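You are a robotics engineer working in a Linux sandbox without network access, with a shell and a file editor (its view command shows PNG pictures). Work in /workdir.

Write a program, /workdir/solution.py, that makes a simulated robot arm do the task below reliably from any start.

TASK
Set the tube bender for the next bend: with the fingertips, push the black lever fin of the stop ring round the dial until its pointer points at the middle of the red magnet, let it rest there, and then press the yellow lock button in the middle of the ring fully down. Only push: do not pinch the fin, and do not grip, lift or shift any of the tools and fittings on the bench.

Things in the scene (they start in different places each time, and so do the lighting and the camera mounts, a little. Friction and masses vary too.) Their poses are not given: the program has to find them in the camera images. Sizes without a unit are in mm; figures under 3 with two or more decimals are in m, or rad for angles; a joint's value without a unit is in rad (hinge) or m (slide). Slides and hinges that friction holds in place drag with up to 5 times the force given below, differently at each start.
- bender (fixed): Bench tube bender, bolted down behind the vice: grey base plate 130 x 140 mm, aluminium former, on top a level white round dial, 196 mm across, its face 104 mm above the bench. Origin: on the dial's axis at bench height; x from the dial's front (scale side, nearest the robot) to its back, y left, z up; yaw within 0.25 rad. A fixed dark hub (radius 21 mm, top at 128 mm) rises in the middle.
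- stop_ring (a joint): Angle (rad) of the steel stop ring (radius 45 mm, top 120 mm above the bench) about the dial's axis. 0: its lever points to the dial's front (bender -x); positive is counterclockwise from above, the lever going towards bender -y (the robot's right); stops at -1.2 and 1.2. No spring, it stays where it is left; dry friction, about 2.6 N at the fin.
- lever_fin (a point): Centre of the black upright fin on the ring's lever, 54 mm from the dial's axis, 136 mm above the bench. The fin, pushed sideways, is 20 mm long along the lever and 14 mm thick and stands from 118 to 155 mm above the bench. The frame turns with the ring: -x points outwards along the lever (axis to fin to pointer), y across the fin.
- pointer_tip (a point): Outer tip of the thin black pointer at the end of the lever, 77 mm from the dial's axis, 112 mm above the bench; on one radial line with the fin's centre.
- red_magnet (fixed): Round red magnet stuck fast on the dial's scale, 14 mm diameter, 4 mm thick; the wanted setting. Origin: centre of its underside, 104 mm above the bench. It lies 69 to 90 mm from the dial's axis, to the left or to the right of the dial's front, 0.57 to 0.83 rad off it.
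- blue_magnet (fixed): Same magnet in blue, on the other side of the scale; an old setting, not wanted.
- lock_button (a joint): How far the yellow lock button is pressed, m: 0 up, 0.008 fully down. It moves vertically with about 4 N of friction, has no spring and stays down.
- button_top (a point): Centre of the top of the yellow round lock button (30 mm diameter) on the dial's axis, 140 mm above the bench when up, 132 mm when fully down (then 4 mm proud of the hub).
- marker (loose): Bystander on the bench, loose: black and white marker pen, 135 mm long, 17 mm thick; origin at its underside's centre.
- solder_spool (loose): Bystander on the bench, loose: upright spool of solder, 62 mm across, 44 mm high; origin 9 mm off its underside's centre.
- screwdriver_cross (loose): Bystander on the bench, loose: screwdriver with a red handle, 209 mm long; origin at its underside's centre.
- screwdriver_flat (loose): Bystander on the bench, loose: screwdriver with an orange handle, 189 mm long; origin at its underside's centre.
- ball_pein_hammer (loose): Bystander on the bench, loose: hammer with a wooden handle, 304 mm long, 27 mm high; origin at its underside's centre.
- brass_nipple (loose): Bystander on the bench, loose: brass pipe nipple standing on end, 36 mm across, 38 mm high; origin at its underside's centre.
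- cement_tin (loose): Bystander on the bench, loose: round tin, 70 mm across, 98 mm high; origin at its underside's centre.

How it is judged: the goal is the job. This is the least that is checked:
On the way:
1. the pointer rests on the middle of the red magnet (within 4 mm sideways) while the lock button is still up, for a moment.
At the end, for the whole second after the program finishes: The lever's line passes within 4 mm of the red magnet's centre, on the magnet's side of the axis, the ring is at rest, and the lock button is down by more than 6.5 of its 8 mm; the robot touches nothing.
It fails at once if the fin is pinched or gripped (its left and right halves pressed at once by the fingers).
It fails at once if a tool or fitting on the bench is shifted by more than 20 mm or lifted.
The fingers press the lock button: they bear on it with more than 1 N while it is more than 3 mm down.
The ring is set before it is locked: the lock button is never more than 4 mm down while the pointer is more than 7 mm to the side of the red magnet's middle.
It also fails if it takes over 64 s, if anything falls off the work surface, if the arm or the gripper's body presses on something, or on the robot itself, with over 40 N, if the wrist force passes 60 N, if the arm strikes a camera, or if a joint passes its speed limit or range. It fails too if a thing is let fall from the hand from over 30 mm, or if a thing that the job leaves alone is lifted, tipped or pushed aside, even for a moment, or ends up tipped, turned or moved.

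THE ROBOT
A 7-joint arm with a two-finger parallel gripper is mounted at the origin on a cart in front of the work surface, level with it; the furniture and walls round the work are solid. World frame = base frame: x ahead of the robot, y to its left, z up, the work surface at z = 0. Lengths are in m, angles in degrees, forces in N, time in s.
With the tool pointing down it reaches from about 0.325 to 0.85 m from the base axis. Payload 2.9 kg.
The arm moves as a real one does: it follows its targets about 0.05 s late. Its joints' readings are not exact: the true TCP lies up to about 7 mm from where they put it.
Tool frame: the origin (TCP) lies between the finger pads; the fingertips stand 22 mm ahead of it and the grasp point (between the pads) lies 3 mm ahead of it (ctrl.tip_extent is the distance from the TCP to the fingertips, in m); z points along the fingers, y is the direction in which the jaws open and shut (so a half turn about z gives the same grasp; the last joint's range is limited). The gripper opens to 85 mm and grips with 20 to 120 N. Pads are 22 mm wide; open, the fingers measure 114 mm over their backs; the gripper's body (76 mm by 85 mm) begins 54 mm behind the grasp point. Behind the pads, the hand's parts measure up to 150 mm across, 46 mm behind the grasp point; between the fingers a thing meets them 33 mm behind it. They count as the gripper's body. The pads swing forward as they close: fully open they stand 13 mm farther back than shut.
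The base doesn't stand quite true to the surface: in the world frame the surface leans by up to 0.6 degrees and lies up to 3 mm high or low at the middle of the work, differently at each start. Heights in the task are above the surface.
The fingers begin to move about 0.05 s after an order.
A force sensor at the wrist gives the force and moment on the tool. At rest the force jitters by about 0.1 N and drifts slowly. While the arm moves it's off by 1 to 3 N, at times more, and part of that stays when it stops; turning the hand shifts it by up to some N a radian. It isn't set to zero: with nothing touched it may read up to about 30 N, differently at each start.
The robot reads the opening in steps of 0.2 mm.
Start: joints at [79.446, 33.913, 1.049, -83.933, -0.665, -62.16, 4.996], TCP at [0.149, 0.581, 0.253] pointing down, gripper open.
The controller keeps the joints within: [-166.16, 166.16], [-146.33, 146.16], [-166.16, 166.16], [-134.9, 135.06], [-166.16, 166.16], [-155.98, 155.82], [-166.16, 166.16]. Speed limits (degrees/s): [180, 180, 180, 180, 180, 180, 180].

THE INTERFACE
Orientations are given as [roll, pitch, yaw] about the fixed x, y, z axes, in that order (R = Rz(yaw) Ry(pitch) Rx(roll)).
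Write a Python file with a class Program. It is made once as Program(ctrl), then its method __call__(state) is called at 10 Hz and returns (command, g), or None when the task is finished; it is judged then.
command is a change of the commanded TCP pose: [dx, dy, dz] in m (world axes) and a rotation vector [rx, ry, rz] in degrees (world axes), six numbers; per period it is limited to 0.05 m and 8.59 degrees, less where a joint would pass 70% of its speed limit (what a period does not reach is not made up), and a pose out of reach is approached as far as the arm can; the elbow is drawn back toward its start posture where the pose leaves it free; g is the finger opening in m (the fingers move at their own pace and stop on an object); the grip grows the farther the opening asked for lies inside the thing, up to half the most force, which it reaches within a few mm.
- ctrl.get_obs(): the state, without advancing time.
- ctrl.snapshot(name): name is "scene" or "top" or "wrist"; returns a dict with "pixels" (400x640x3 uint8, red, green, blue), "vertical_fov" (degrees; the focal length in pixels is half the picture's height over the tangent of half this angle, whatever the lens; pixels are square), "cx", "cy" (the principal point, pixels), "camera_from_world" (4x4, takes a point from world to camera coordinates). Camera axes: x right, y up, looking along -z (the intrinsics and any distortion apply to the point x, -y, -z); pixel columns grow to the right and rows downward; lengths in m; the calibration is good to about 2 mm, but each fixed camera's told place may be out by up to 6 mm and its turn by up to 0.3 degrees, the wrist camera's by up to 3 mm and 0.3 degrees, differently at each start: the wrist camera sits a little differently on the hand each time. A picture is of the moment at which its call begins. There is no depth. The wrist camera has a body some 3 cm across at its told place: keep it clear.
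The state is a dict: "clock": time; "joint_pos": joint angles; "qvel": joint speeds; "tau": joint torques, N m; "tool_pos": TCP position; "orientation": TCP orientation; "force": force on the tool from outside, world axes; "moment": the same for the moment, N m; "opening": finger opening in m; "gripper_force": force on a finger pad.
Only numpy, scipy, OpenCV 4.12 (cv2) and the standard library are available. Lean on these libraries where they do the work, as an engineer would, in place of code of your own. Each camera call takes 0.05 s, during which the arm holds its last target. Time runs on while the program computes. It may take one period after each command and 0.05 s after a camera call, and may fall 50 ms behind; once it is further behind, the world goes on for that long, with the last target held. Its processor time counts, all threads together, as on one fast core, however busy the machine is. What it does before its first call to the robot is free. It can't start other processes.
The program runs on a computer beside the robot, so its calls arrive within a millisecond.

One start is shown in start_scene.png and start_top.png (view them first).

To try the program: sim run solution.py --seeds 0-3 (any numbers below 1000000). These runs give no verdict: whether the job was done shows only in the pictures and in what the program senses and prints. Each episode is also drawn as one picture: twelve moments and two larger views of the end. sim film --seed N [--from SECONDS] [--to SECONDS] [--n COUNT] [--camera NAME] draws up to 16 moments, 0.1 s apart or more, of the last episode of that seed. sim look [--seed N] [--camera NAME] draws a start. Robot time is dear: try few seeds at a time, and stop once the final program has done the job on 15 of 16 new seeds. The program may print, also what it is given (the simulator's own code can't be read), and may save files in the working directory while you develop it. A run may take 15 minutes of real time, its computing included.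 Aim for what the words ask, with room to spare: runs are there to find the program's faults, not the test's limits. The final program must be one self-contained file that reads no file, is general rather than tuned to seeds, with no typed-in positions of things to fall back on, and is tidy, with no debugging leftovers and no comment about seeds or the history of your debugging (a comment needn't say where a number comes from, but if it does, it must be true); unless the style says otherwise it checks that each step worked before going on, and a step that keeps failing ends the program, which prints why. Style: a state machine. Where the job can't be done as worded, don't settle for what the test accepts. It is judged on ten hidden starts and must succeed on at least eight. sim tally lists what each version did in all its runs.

View /workdir/start_scene.png

View /workdir/start_top.png

```bash
cd /workdir; ls -la; sim --help; sim run --help; sim look --help; sim film --help; python3 -c "import numpy, scipy, cv2; print(numpy.__version__, scipy.__version__, cv2.__version__)"; nproc
```

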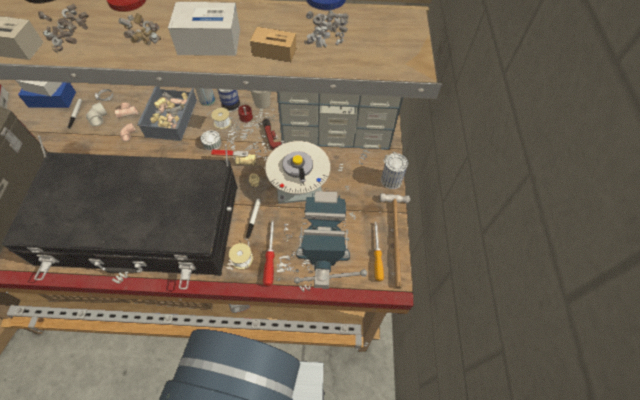

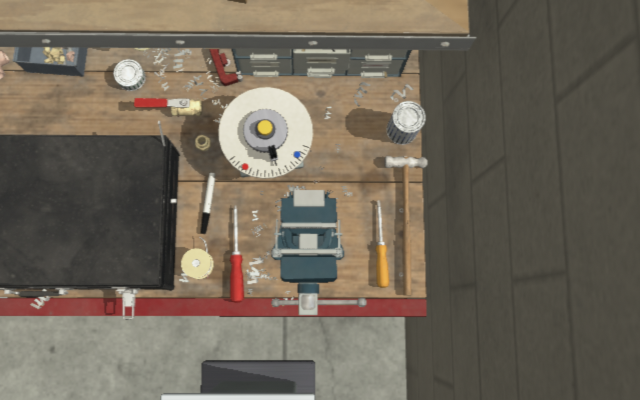

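```text
total 680
drwxr-xr-x  3 agent agent   4096 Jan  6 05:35 .
drwxr-xr-x 23 root  root    4096 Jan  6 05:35 ..
drwxr-xr-x  2 agent agent   4096 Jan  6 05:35 pics
-rw-r--r--  1 agent agent 407271 Jan  1  1970 start_scene.png
-rw-r--r--  1 agent agent 271284 Jan  1  1970 start_top.png
usage: sim [-h] {run,look,film,tally} ...

positional arguments:
  {run,look,film,tally}

options:
  -h, --help            show this help message and exit
usage: sim run [-h] [--seeds SEEDS] [--film] program

positional arguments:
  program

options:
  -h, --help     show this help message and exit
  --seeds SEEDS
  --film
usage: sim look [-h] [--seed SEED] [--camera CAMERA]

options:
  -h, --help       show this help message and exit
  --seed SEED
  --camera CAMERA
usage: sim film [-h] [--seed SEED] [--from START] [--to STOP] [--n N]
                [--camera CAMERA]

options:
  -h, --help       show this help message and exit
  --seed SEED
  --from START
  --to STOP
  --n N
  --camera CAMERA
2.3.5 1.16.1 4.12.0
4
```

```bash
cd /workdir; for s in 1 2 3; do sim look --seed $s --camera top; done; sim look --seed 1 --camera wrist; sim look --seed 1; ls pics
cat > probe0.py <<'E'
import numpy as np, cv2, pickle
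np.set_printoptions(precision=4, suppress=True)
class Program:
    def __init__(s, ctrl):
        s.c=ctrl
        print([a for a in dir(ctrl) if not a.startswith('_')], ctrl.tip_extent)
    def __call__(s, st):
        print(st)
        d={}
        for n in ['scene','top','wrist']:
            p=s.c.snapshot(n); d[n]=p
            print(n,{k:v for k,v in p.items() if k not in('pixels','camera_from_world')}); print(np.linalg.inv(p['camera_from_world']))
        pickle.dump(d,open('/workdir/d0.pkl','wb'))
        return None
E
sim run probe0.py --seeds 0
```

```text
picture: /workdir/pics/look_1.png
picture: /workdir/pics/look_2.png
picture: /workdir/pics/look_3.png
picture: /workdir/pics/look_4.png
picture: /workdir/pics/look_5.png
look_1.png
look_2.png
look_3.png
look_4.png
look_5.png
seed 0: ran (1.45 s)
  peaks (forces smoothed over 0.04 s; joint_speed as a share of its limit): {'wrist_N': 0.62, 'joint_speed': 0.0}
  printed:
    ['PlanningError', 'get_obs', 'snapshot', 'tip_extent'] 0.022
    {'clock': 0.0, 'joint_pos': array([ 79.4427,  34.5008,   1.1461, -84.3102,  -0.6005, -62.1592,
             4.9963]), 'qvel': array([-0.5994, -0.1794, -0.5121,  0.1658, -0.1803,  0.0163,  0.021 ]), 'tau': array([ -0.2468, -82.0468,  -7.0093,  22.4905,  -1.7524,  -0.0541,
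             0.0036]), 'tool_pos': array([0.1469, 0.5771, 0.2448]), 'orientation': array([-179.9614,    0.97  ,   75.6809]), 'force': array([  3.9384,   7.6415, -12.804 ]), 'moment': array([ 0.2011, -0.2464, -0.0863]), 'gripper_force': 0.0, 'opening': 0.08536}
    scene {'vertical_fov': 52.313874888583456, 'cx': 316.6543820870651, 'cy': 199.43556567713009}
    [[-0.0085  0.851  -0.5251 -0.0572]
     [-0.9997 -0.02   -0.0161 -0.1705]
     [-0.0242  0.5248  0.8509  1.0854]
     [ 0.      0.      0.      1.    ]]
    top {'vertical_fov': 34.24055219948786, 'cx': 309.86027250773844, 'cy': 194.55262715816912}
    [[-0.0045  0.9786 -0.2058  0.3076]
     [-1.     -0.0053 -0.0035 -0.1264]
     [-0.0045  0.2058  0.9786  1.3957]
     [ 0.      0.      0.      1.    ]]
    wrist {'vertical_fov': 60.80327048643645, 'cx': 318.26337671078005, 'cy': 197.23723027348598}
    [[ 0.9691  0.2313  0.0861  0.163 ]
     [-0.2468  0.9103  0.3324  0.6621]
     [-0.0015 -0.3433  0.9392  0.3648]
     [ 0.      0.      0.      1.    ]]
1 run
```

```bash
cd /workdir; python3 -c "
import cv2,numpy as np
ims=[cv2.imread(f'pics/look_{i}.png') for i in range(1,6)]
print([i.shape for i in ims])
ims=[cv2.resize(i,(640,400)) for i in ims]
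ims.append(cv2.resize(cv2.imread('start_top.png')[70:195,165:365],(640,400),interpolation=cv2.INTER_CUBIC))
cv2.imwrite('m.png',np.vstack([np.hstack(ims[0:2]),np.hstack(ims[2:4]),np.hstack(ims[4:6])]))
"; ls pics
```

View /workdir/m.png

```text
[(400, 640, 3), (400, 640, 3), (400, 640, 3), (400, 640, 3), (400, 640, 3)]
look_1.png
look_2.png
look_3.png
look_4.png
look_5.png
```

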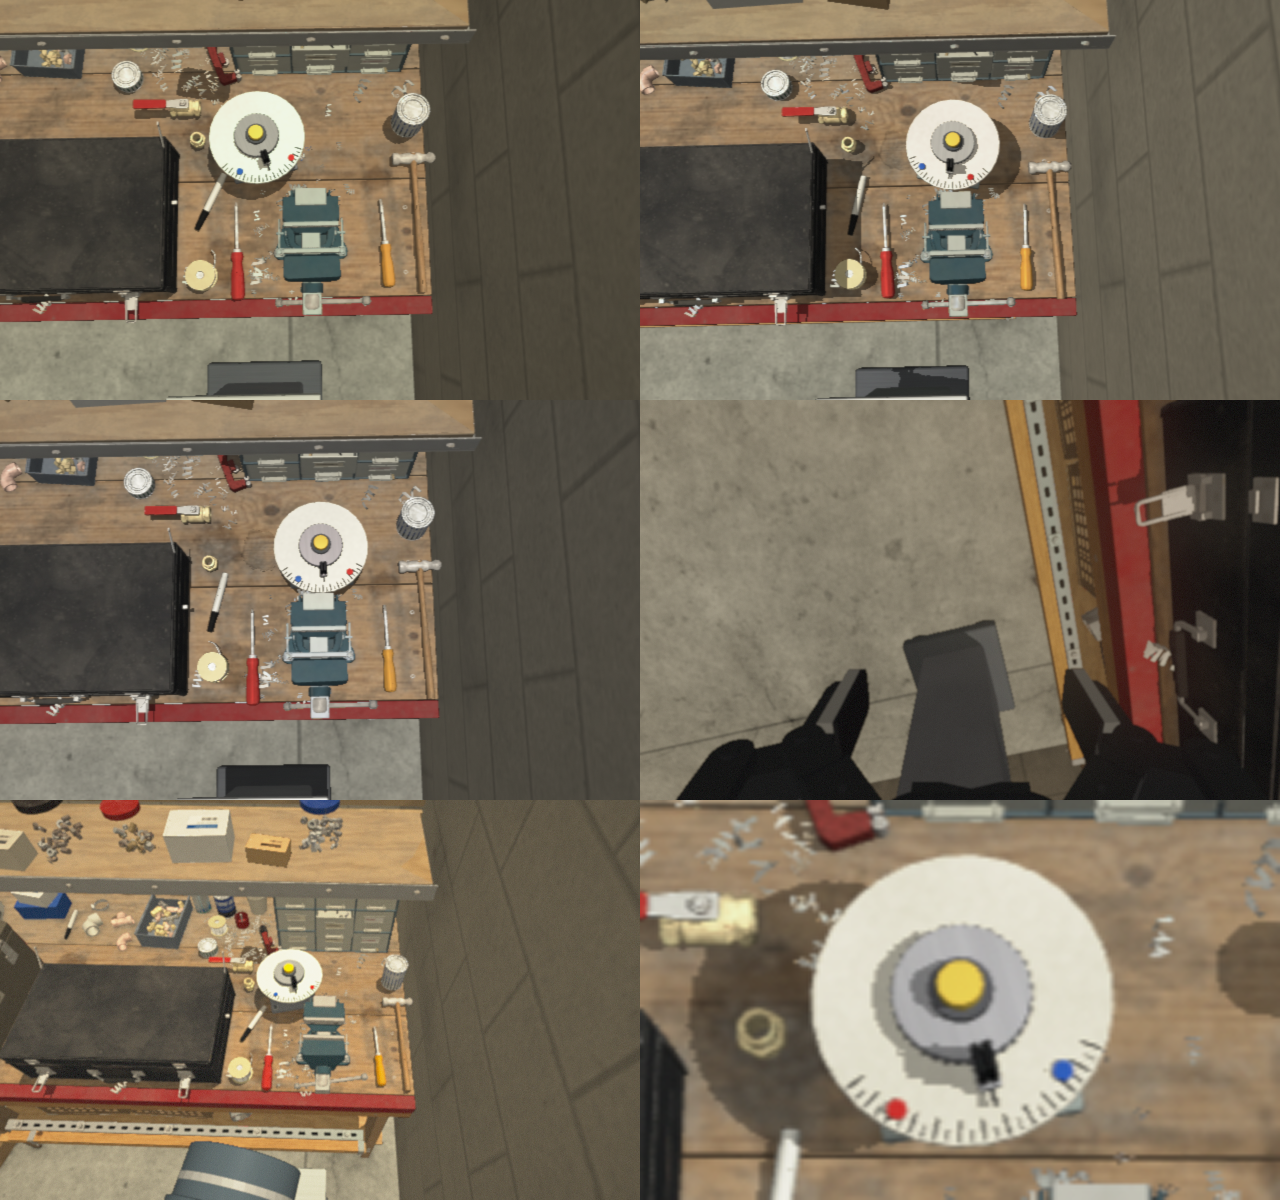

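```bash
cd /workdir; cat > tri.py <<'E'
import pickle,numpy as np,cv2
d=pickle.load(open('d0.pkl','rb'))
cv2.imwrite('m.png',np.vstack([cv2.resize(d[n]['pixels'][0:220,160:480,::-1],None,fx=3,fy=3,interpolation=cv2.INTER_CUBIC) for n in('scene','top')]))
E
python3 tri.py
cat > probe1.py <<'E'
import numpy as np, cv2, pickle, os
from scipy.spatial.transform import Rotation as Rot
np.set_printoptions(precision=4, suppress=True, linewidth=160)
def ray(s,uv):
    f=200/np.tan(np.radians(s['vertical_fov'])/2); T=np.linalg.inv(s['camera_from_world'])
    return T[:3,3],T[:3,:3]@np.array([(uv[0]-s['cx'])/f,-(uv[1]-s['cy'])/f,-1])
def hit(s,uv,z):
    o,d=ray(s,uv); return o+d*(z-o[2])/d[2]
class Program:
    def __init__(s, ctrl):
        s.c=ctrl; s.g=None; s.d=[]
    def __call__(s, st):
        s.st=st
        if s.g is None: s.g=s.run()
        return next(s.g,None)
    def go(s,p,yaw,T):
        p0,y0=s.p.copy(),s.yaw; n=int(T*10)
        pol=lambda q:np.array([np.hypot(*q[:2]),np.arctan2(q[1],q[0]),q[2]])
        a,b=pol(p0),pol(p)
        for i in range(1,n+1):
            u=(1-np.cos(np.pi*i/n))/2; q=a+(b-a)*u; q=np.array([q[0]*np.cos(q[1]),q[0]*np.sin(q[1]),q[2]]); y=y0+(yaw-y0)*u
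            R=Rot.from_euler('xyz',[180,0,y],degrees=True)
            c=np.r_[q-s.p,(R*s.R.inv()).as_rotvec(degrees=True)]; s.p,s.yaw,s.R=q,y,R
            yield c,0.0
        for i in range(5):
            yield np.zeros(6),0.0
            st=s.st
            if i in(0,1,4):print(round(st['clock'],2),(st['tool_pos']-s.p)*1000,st['orientation'],st['force'],st['opening'])
        print(st['joint_pos'])
        s.d.append((s.c.snapshot('wrist'),s.st,s.c.snapshot('scene')))
    def run(s):
        t=s.c.snapshot('top'); h=cv2.cvtColor(t['pixels'],cv2.COLOR_RGB2HSV)
        m=cv2.inRange(h,(21,130,140),(32,255,255)); n,l,stt,cen=cv2.connectedComponentsWithStats(m)
        k=[i for i in range(1,n) if 100<stt[i,4]<260 and abs(stt[i,2]-stt[i,3])<3]; print(stt[k])
        c=hit(t,cen[k[0]],.14); print(c)
        s.p=s.st['tool_pos'].copy(); s.yaw=s.st['orientation'][2]; s.R=Rot.from_euler('xyz',s.st['orientation'],degrees=True)
        yield from s.go(np.array([.2,.5,.32]),75,1.2)
        yield from s.go(np.r_[c[:2]+[-.04,-.03],.30],90,3)
        yield from s.go(np.r_[c[:2]+[-.054,-.04],.20],90,1.5)
        yield from s.go(np.r_[c[:2]+[-.054,.0],.20],60,1.2)
        yield from s.go(np.r_[c[:2]+[-.03,.0],.22],140,2)
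        pickle.dump((t,s.d),open('/workdir/d1.pkl','wb'))
E
sim run probe1.py --seeds 0; ls pics; python3 -c "
import pickle,cv2,numpy as np
t,d=pickle.load(open('d1.pkl','rb'))
cv2.imwrite('m2.png',np.vstack([np.hstack([a['pixels'],b['pixels']]) for a,_,b in d[1:]])[...,::-1])"
```

View /workdir/m.png

View /workdir/m2.png

```text
seed 0: ran (13.25 s)
  peaks (forces smoothed over 0.04 s; joint_speed as a share of its limit): {'wrist_N': 1.38, 'joint_speed': 0.31}
  printed:
    [[316 135  15  14 170]]
    [ 0.6801 -0.1484  0.14  ]
    1.35 [2.0449 4.0604 8.7903] [179.9678  -0.9985  74.943 ] [  3.8716   7.903  -12.5921] 0.0
    1.45 [2.0888 4.1042 8.9562] [179.9666  -1.0182  74.9418] [  3.9864   7.719  -12.1015] 0.0
    1.75 [2.0408 4.0673 8.8324] [179.9695  -1.0032  74.948 ] [  4.1606   7.9599 -12.4704] 0.0
    [ 74.5829  24.123   -2.1479 -88.0438   0.9655 -66.8474  -2.6903]
    4.95 [1.2719 4.0326 8.1419] [-179.983    -1.0429   89.8683] [  2.7646   7.9187 -12.2871] 0.0
    5.05 [2.0103 5.2673 7.8495] [-179.9805   -1.0523   90.0627] [  2.6554   8.0232 -12.4405] 0.0
    5.35 [2.7522 4.2653 7.645 ] [-179.9932   -1.       90.0369] [  2.7525   8.0264 -12.0637] 0.0
    [ -13.9298   38.4073    4.4175  -66.1313   -1.8167  -75.7403 -100.0482]
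    7.05 [1.835  3.7858 8.4089] [179.962   -0.9651  89.9082] [  2.7135   7.6888 -12.038 ] 0.0
    7.15 [1.6977 3.5422 8.2905] [179.9736  -0.9707  89.883 ] [  2.6749   8.1224 -12.1792] 0.0
    7.45 [0.5823 2.8568 7.7447] [-179.9318   -0.9901   89.8042] [  2.748    8.1503 -12.2786] 0.0
    [ -14.8613   41.8357    3.5212  -76.2493   -1.5748  -62.2509 -101.2996]
    8.85 [2.3476 2.533  9.5617] [179.8437  -1.0022  59.9038] [  5.0375   7.7691 -12.598 ] 0.0
    8.95 [1.5492 2.3163 9.0757] [179.9084  -0.9667  59.7484] [  4.6283   6.9646 -12.3225] 0.0
    9.25 [1.9093 6.8    6.783 ] [-179.8759   -0.9851   60.0456] [  5.2114   7.454  -12.1063] 0.0
    [ -8.4054  41.9239  -1.1409 -77.111    1.9801 -60.7532 -70.2644]
    11.45 [2.4827 3.046  6.2967] [179.9095  -0.9262 140.0366] [ -0.4947   6.2029 -13.0245] 0.0
    11.55 [2.0263 0.1349 8.0576] [-179.943   -0.77   139.89 ] [ -1.0024   5.4295 -12.2634] 0.0
    11.85 [ 2.6956  3.5122 11.1215] [179.8799  -0.7094 139.971 ] [ -1.0123   5.6894 -12.2532] 0.0
    [ -16.9487   39.6029   14.4608  -75.795    -9.4633  -66.3195 -141.7703]
seed 0 drawn, picture: /workdir/pics/film_2_0.png
1 run
film_2_0.png
look_1.png
look_2.png
look_3.png
look_4.png
look_5.png
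```

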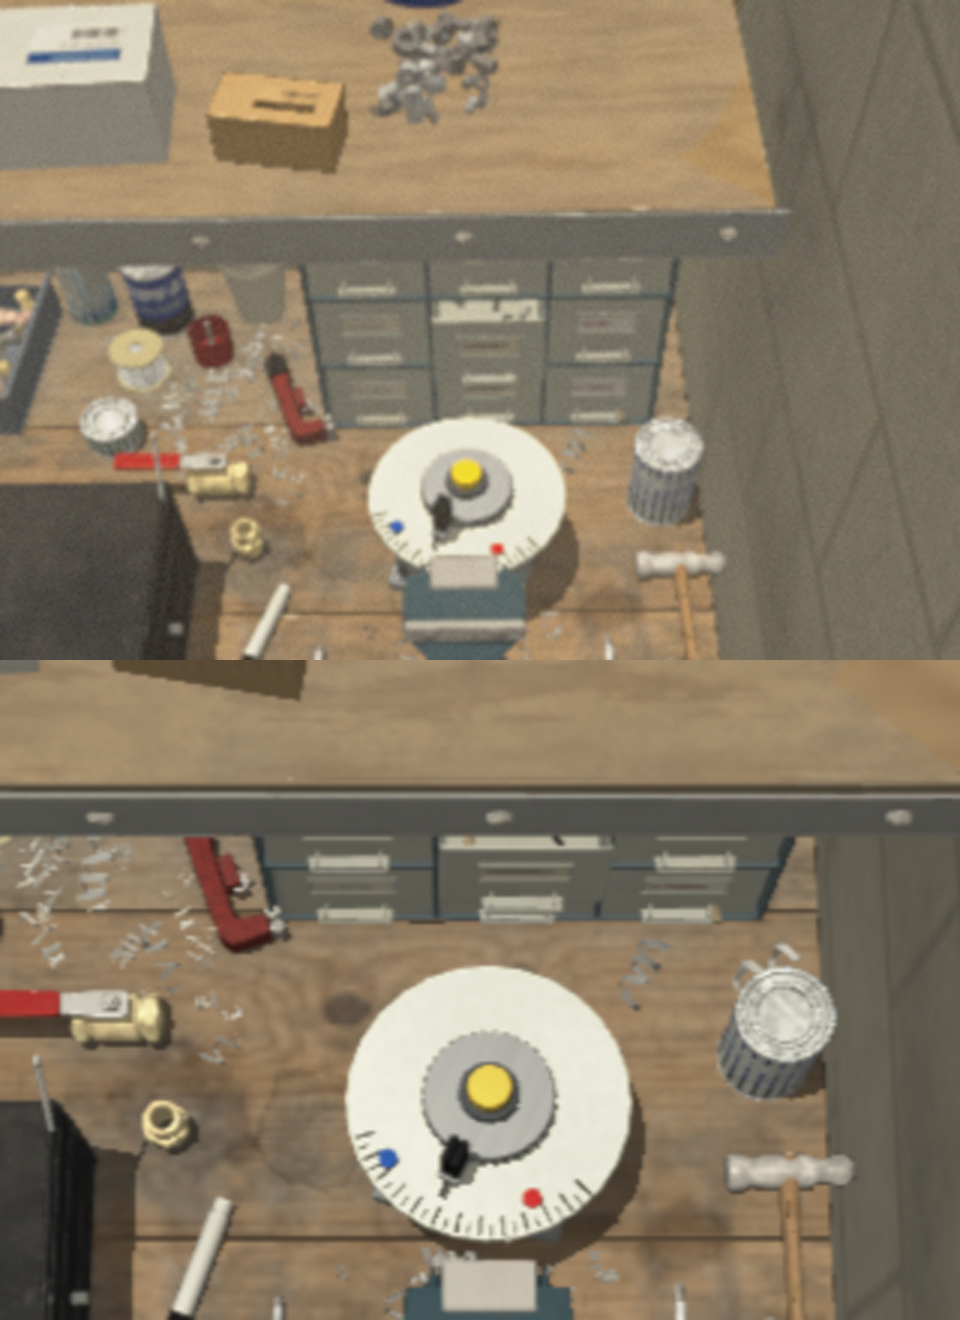

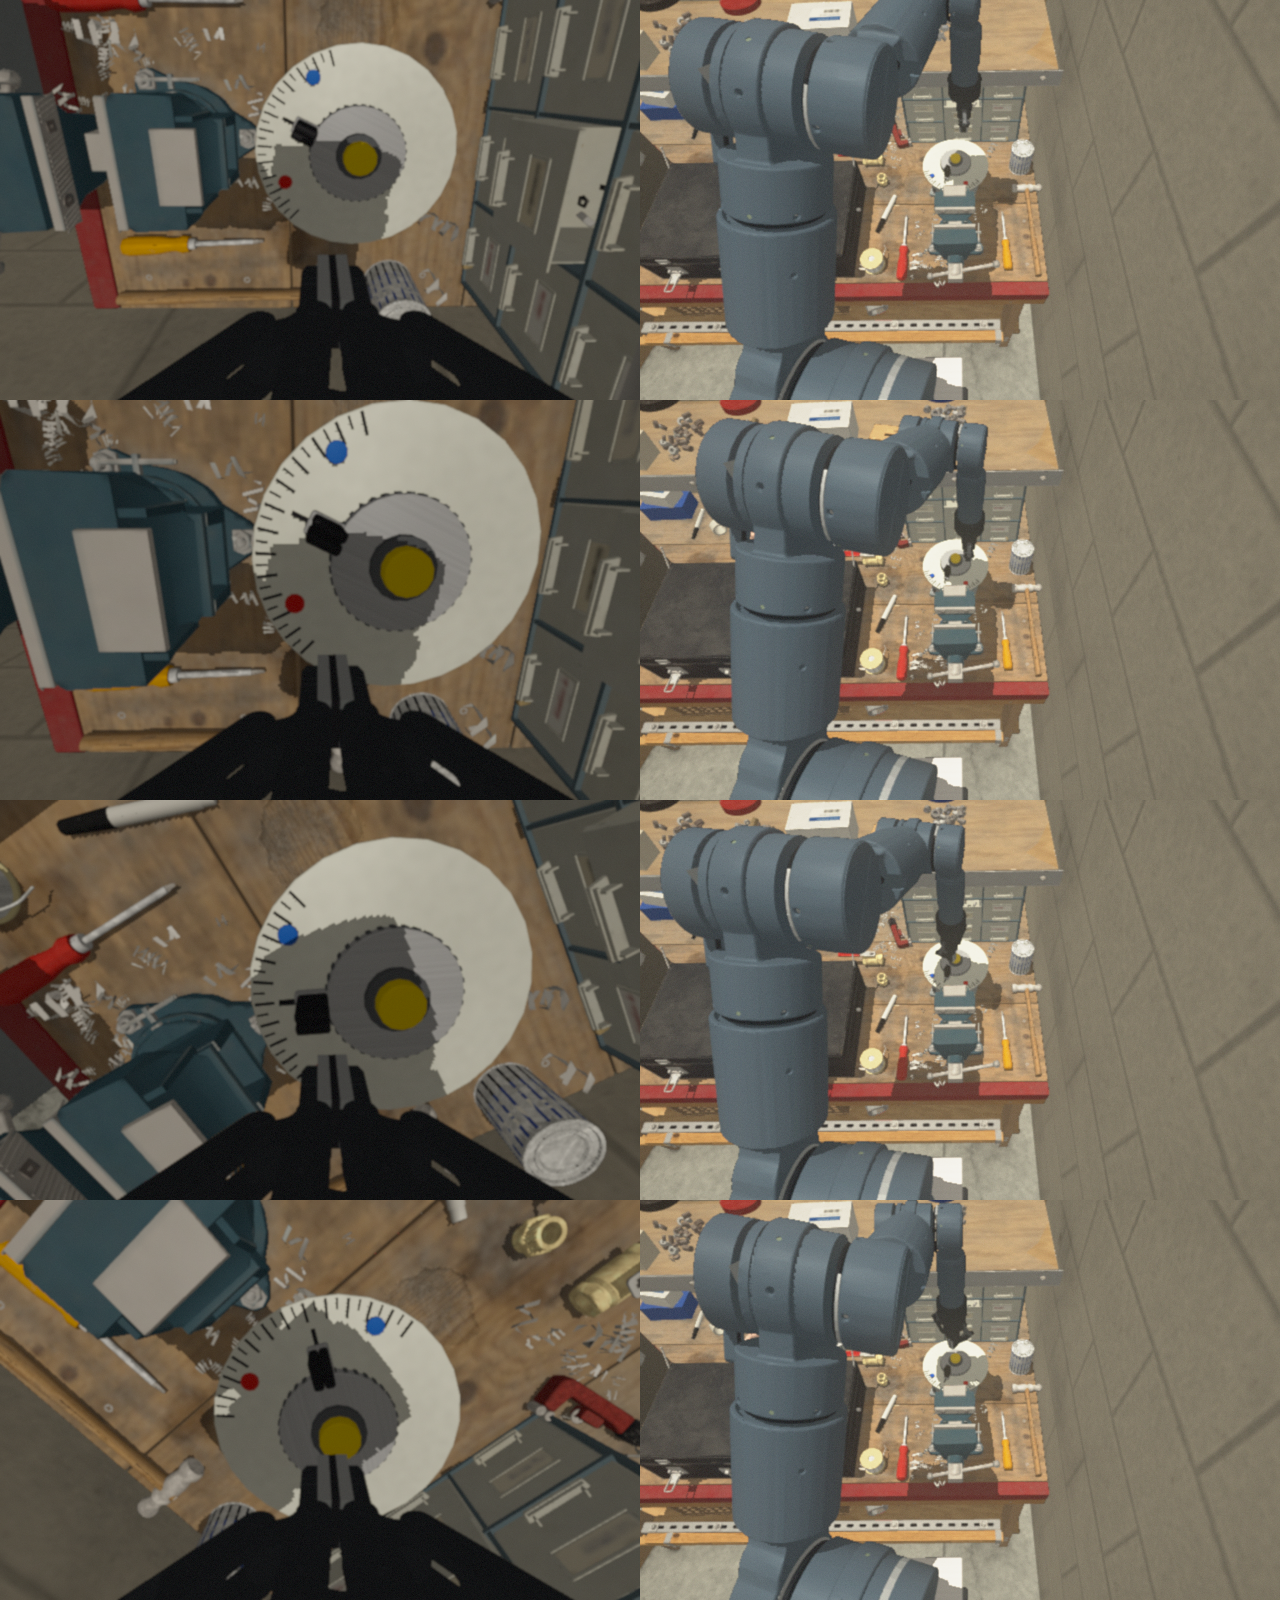

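```bash
cd /workdir; cat > tri.py <<'E'
import pickle,numpy as np,cv2
from probe1 import ray,hit
d=pickle.load(open('d0.pkl','rb'))
def tri(a,b):
    A=np.zeros((3,3));B=np.zeros(3)
    for n,uv in(('scene',(160+a[0]/3,a[1]/3)),('top',(160+b[0]/3,(b[1]-660)/3))):
        o,v=ray(d[n],uv);v/=np.linalg.norm(v);P=np.eye(3)-np.outer(v,v);A+=P;B+=P@o
    return np.linalg.solve(A,B)
print('shelf bolt',tri((463,236),(498,817)))
print('open drawer top',tri((487,321),(520,848)))
print('cabinet foot',tri((487,420),(520,915)))
print('anvil',tri((464,556),(488,1262)))
print('button',tri((466,472),(490,1086)))
print('tin',tri((668,445),(785,1013)))
t,w=pickle.load(open('d1.pkl','rb'))
from scipy.spatial.transform import Rotation as R
for a,st,_ in w:
    T=np.linalg.inv(a['camera_from_world']);Rt=R.from_euler('xyz',st['orientation'],degrees=True)
    print(Rt.inv().apply(T[:3,3]-st['tool_pos']))
cv2.imwrite('m.png',np.vstack([cv2.resize(w[2][0]['pixels'][70:230,240:480,::-1],None,fx=4,fy=4,interpolation=cv2.INTER_CUBIC),cv2.resize(w[3][0]['pixels'][150:310,240:480,::-1],None,fx=4,fy=4,interpolation=cv2.INTER_CUBIC)]))
E
python3 tri.py
```

View /workdir/m.png

```text
shelf bolt [ 0.7868 -0.1527  0.3307]
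open drawer top [ 0.8339 -0.1719  0.1767]
cabinet foot [ 0.858  -0.1739 -0.0064]
anvil [ 0.5536 -0.1474  0.1681]
button [ 0.6851 -0.1497  0.1209]
tin [ 0.7523 -0.3611  0.0724]
[ 0.0842 -0.0054 -0.121 ]
[ 0.0842 -0.0054 -0.121 ]
[ 0.0842 -0.0054 -0.121 ]
[ 0.0842 -0.0054 -0.121 ]
[ 0.0842 -0.0054 -0.121 ]
```

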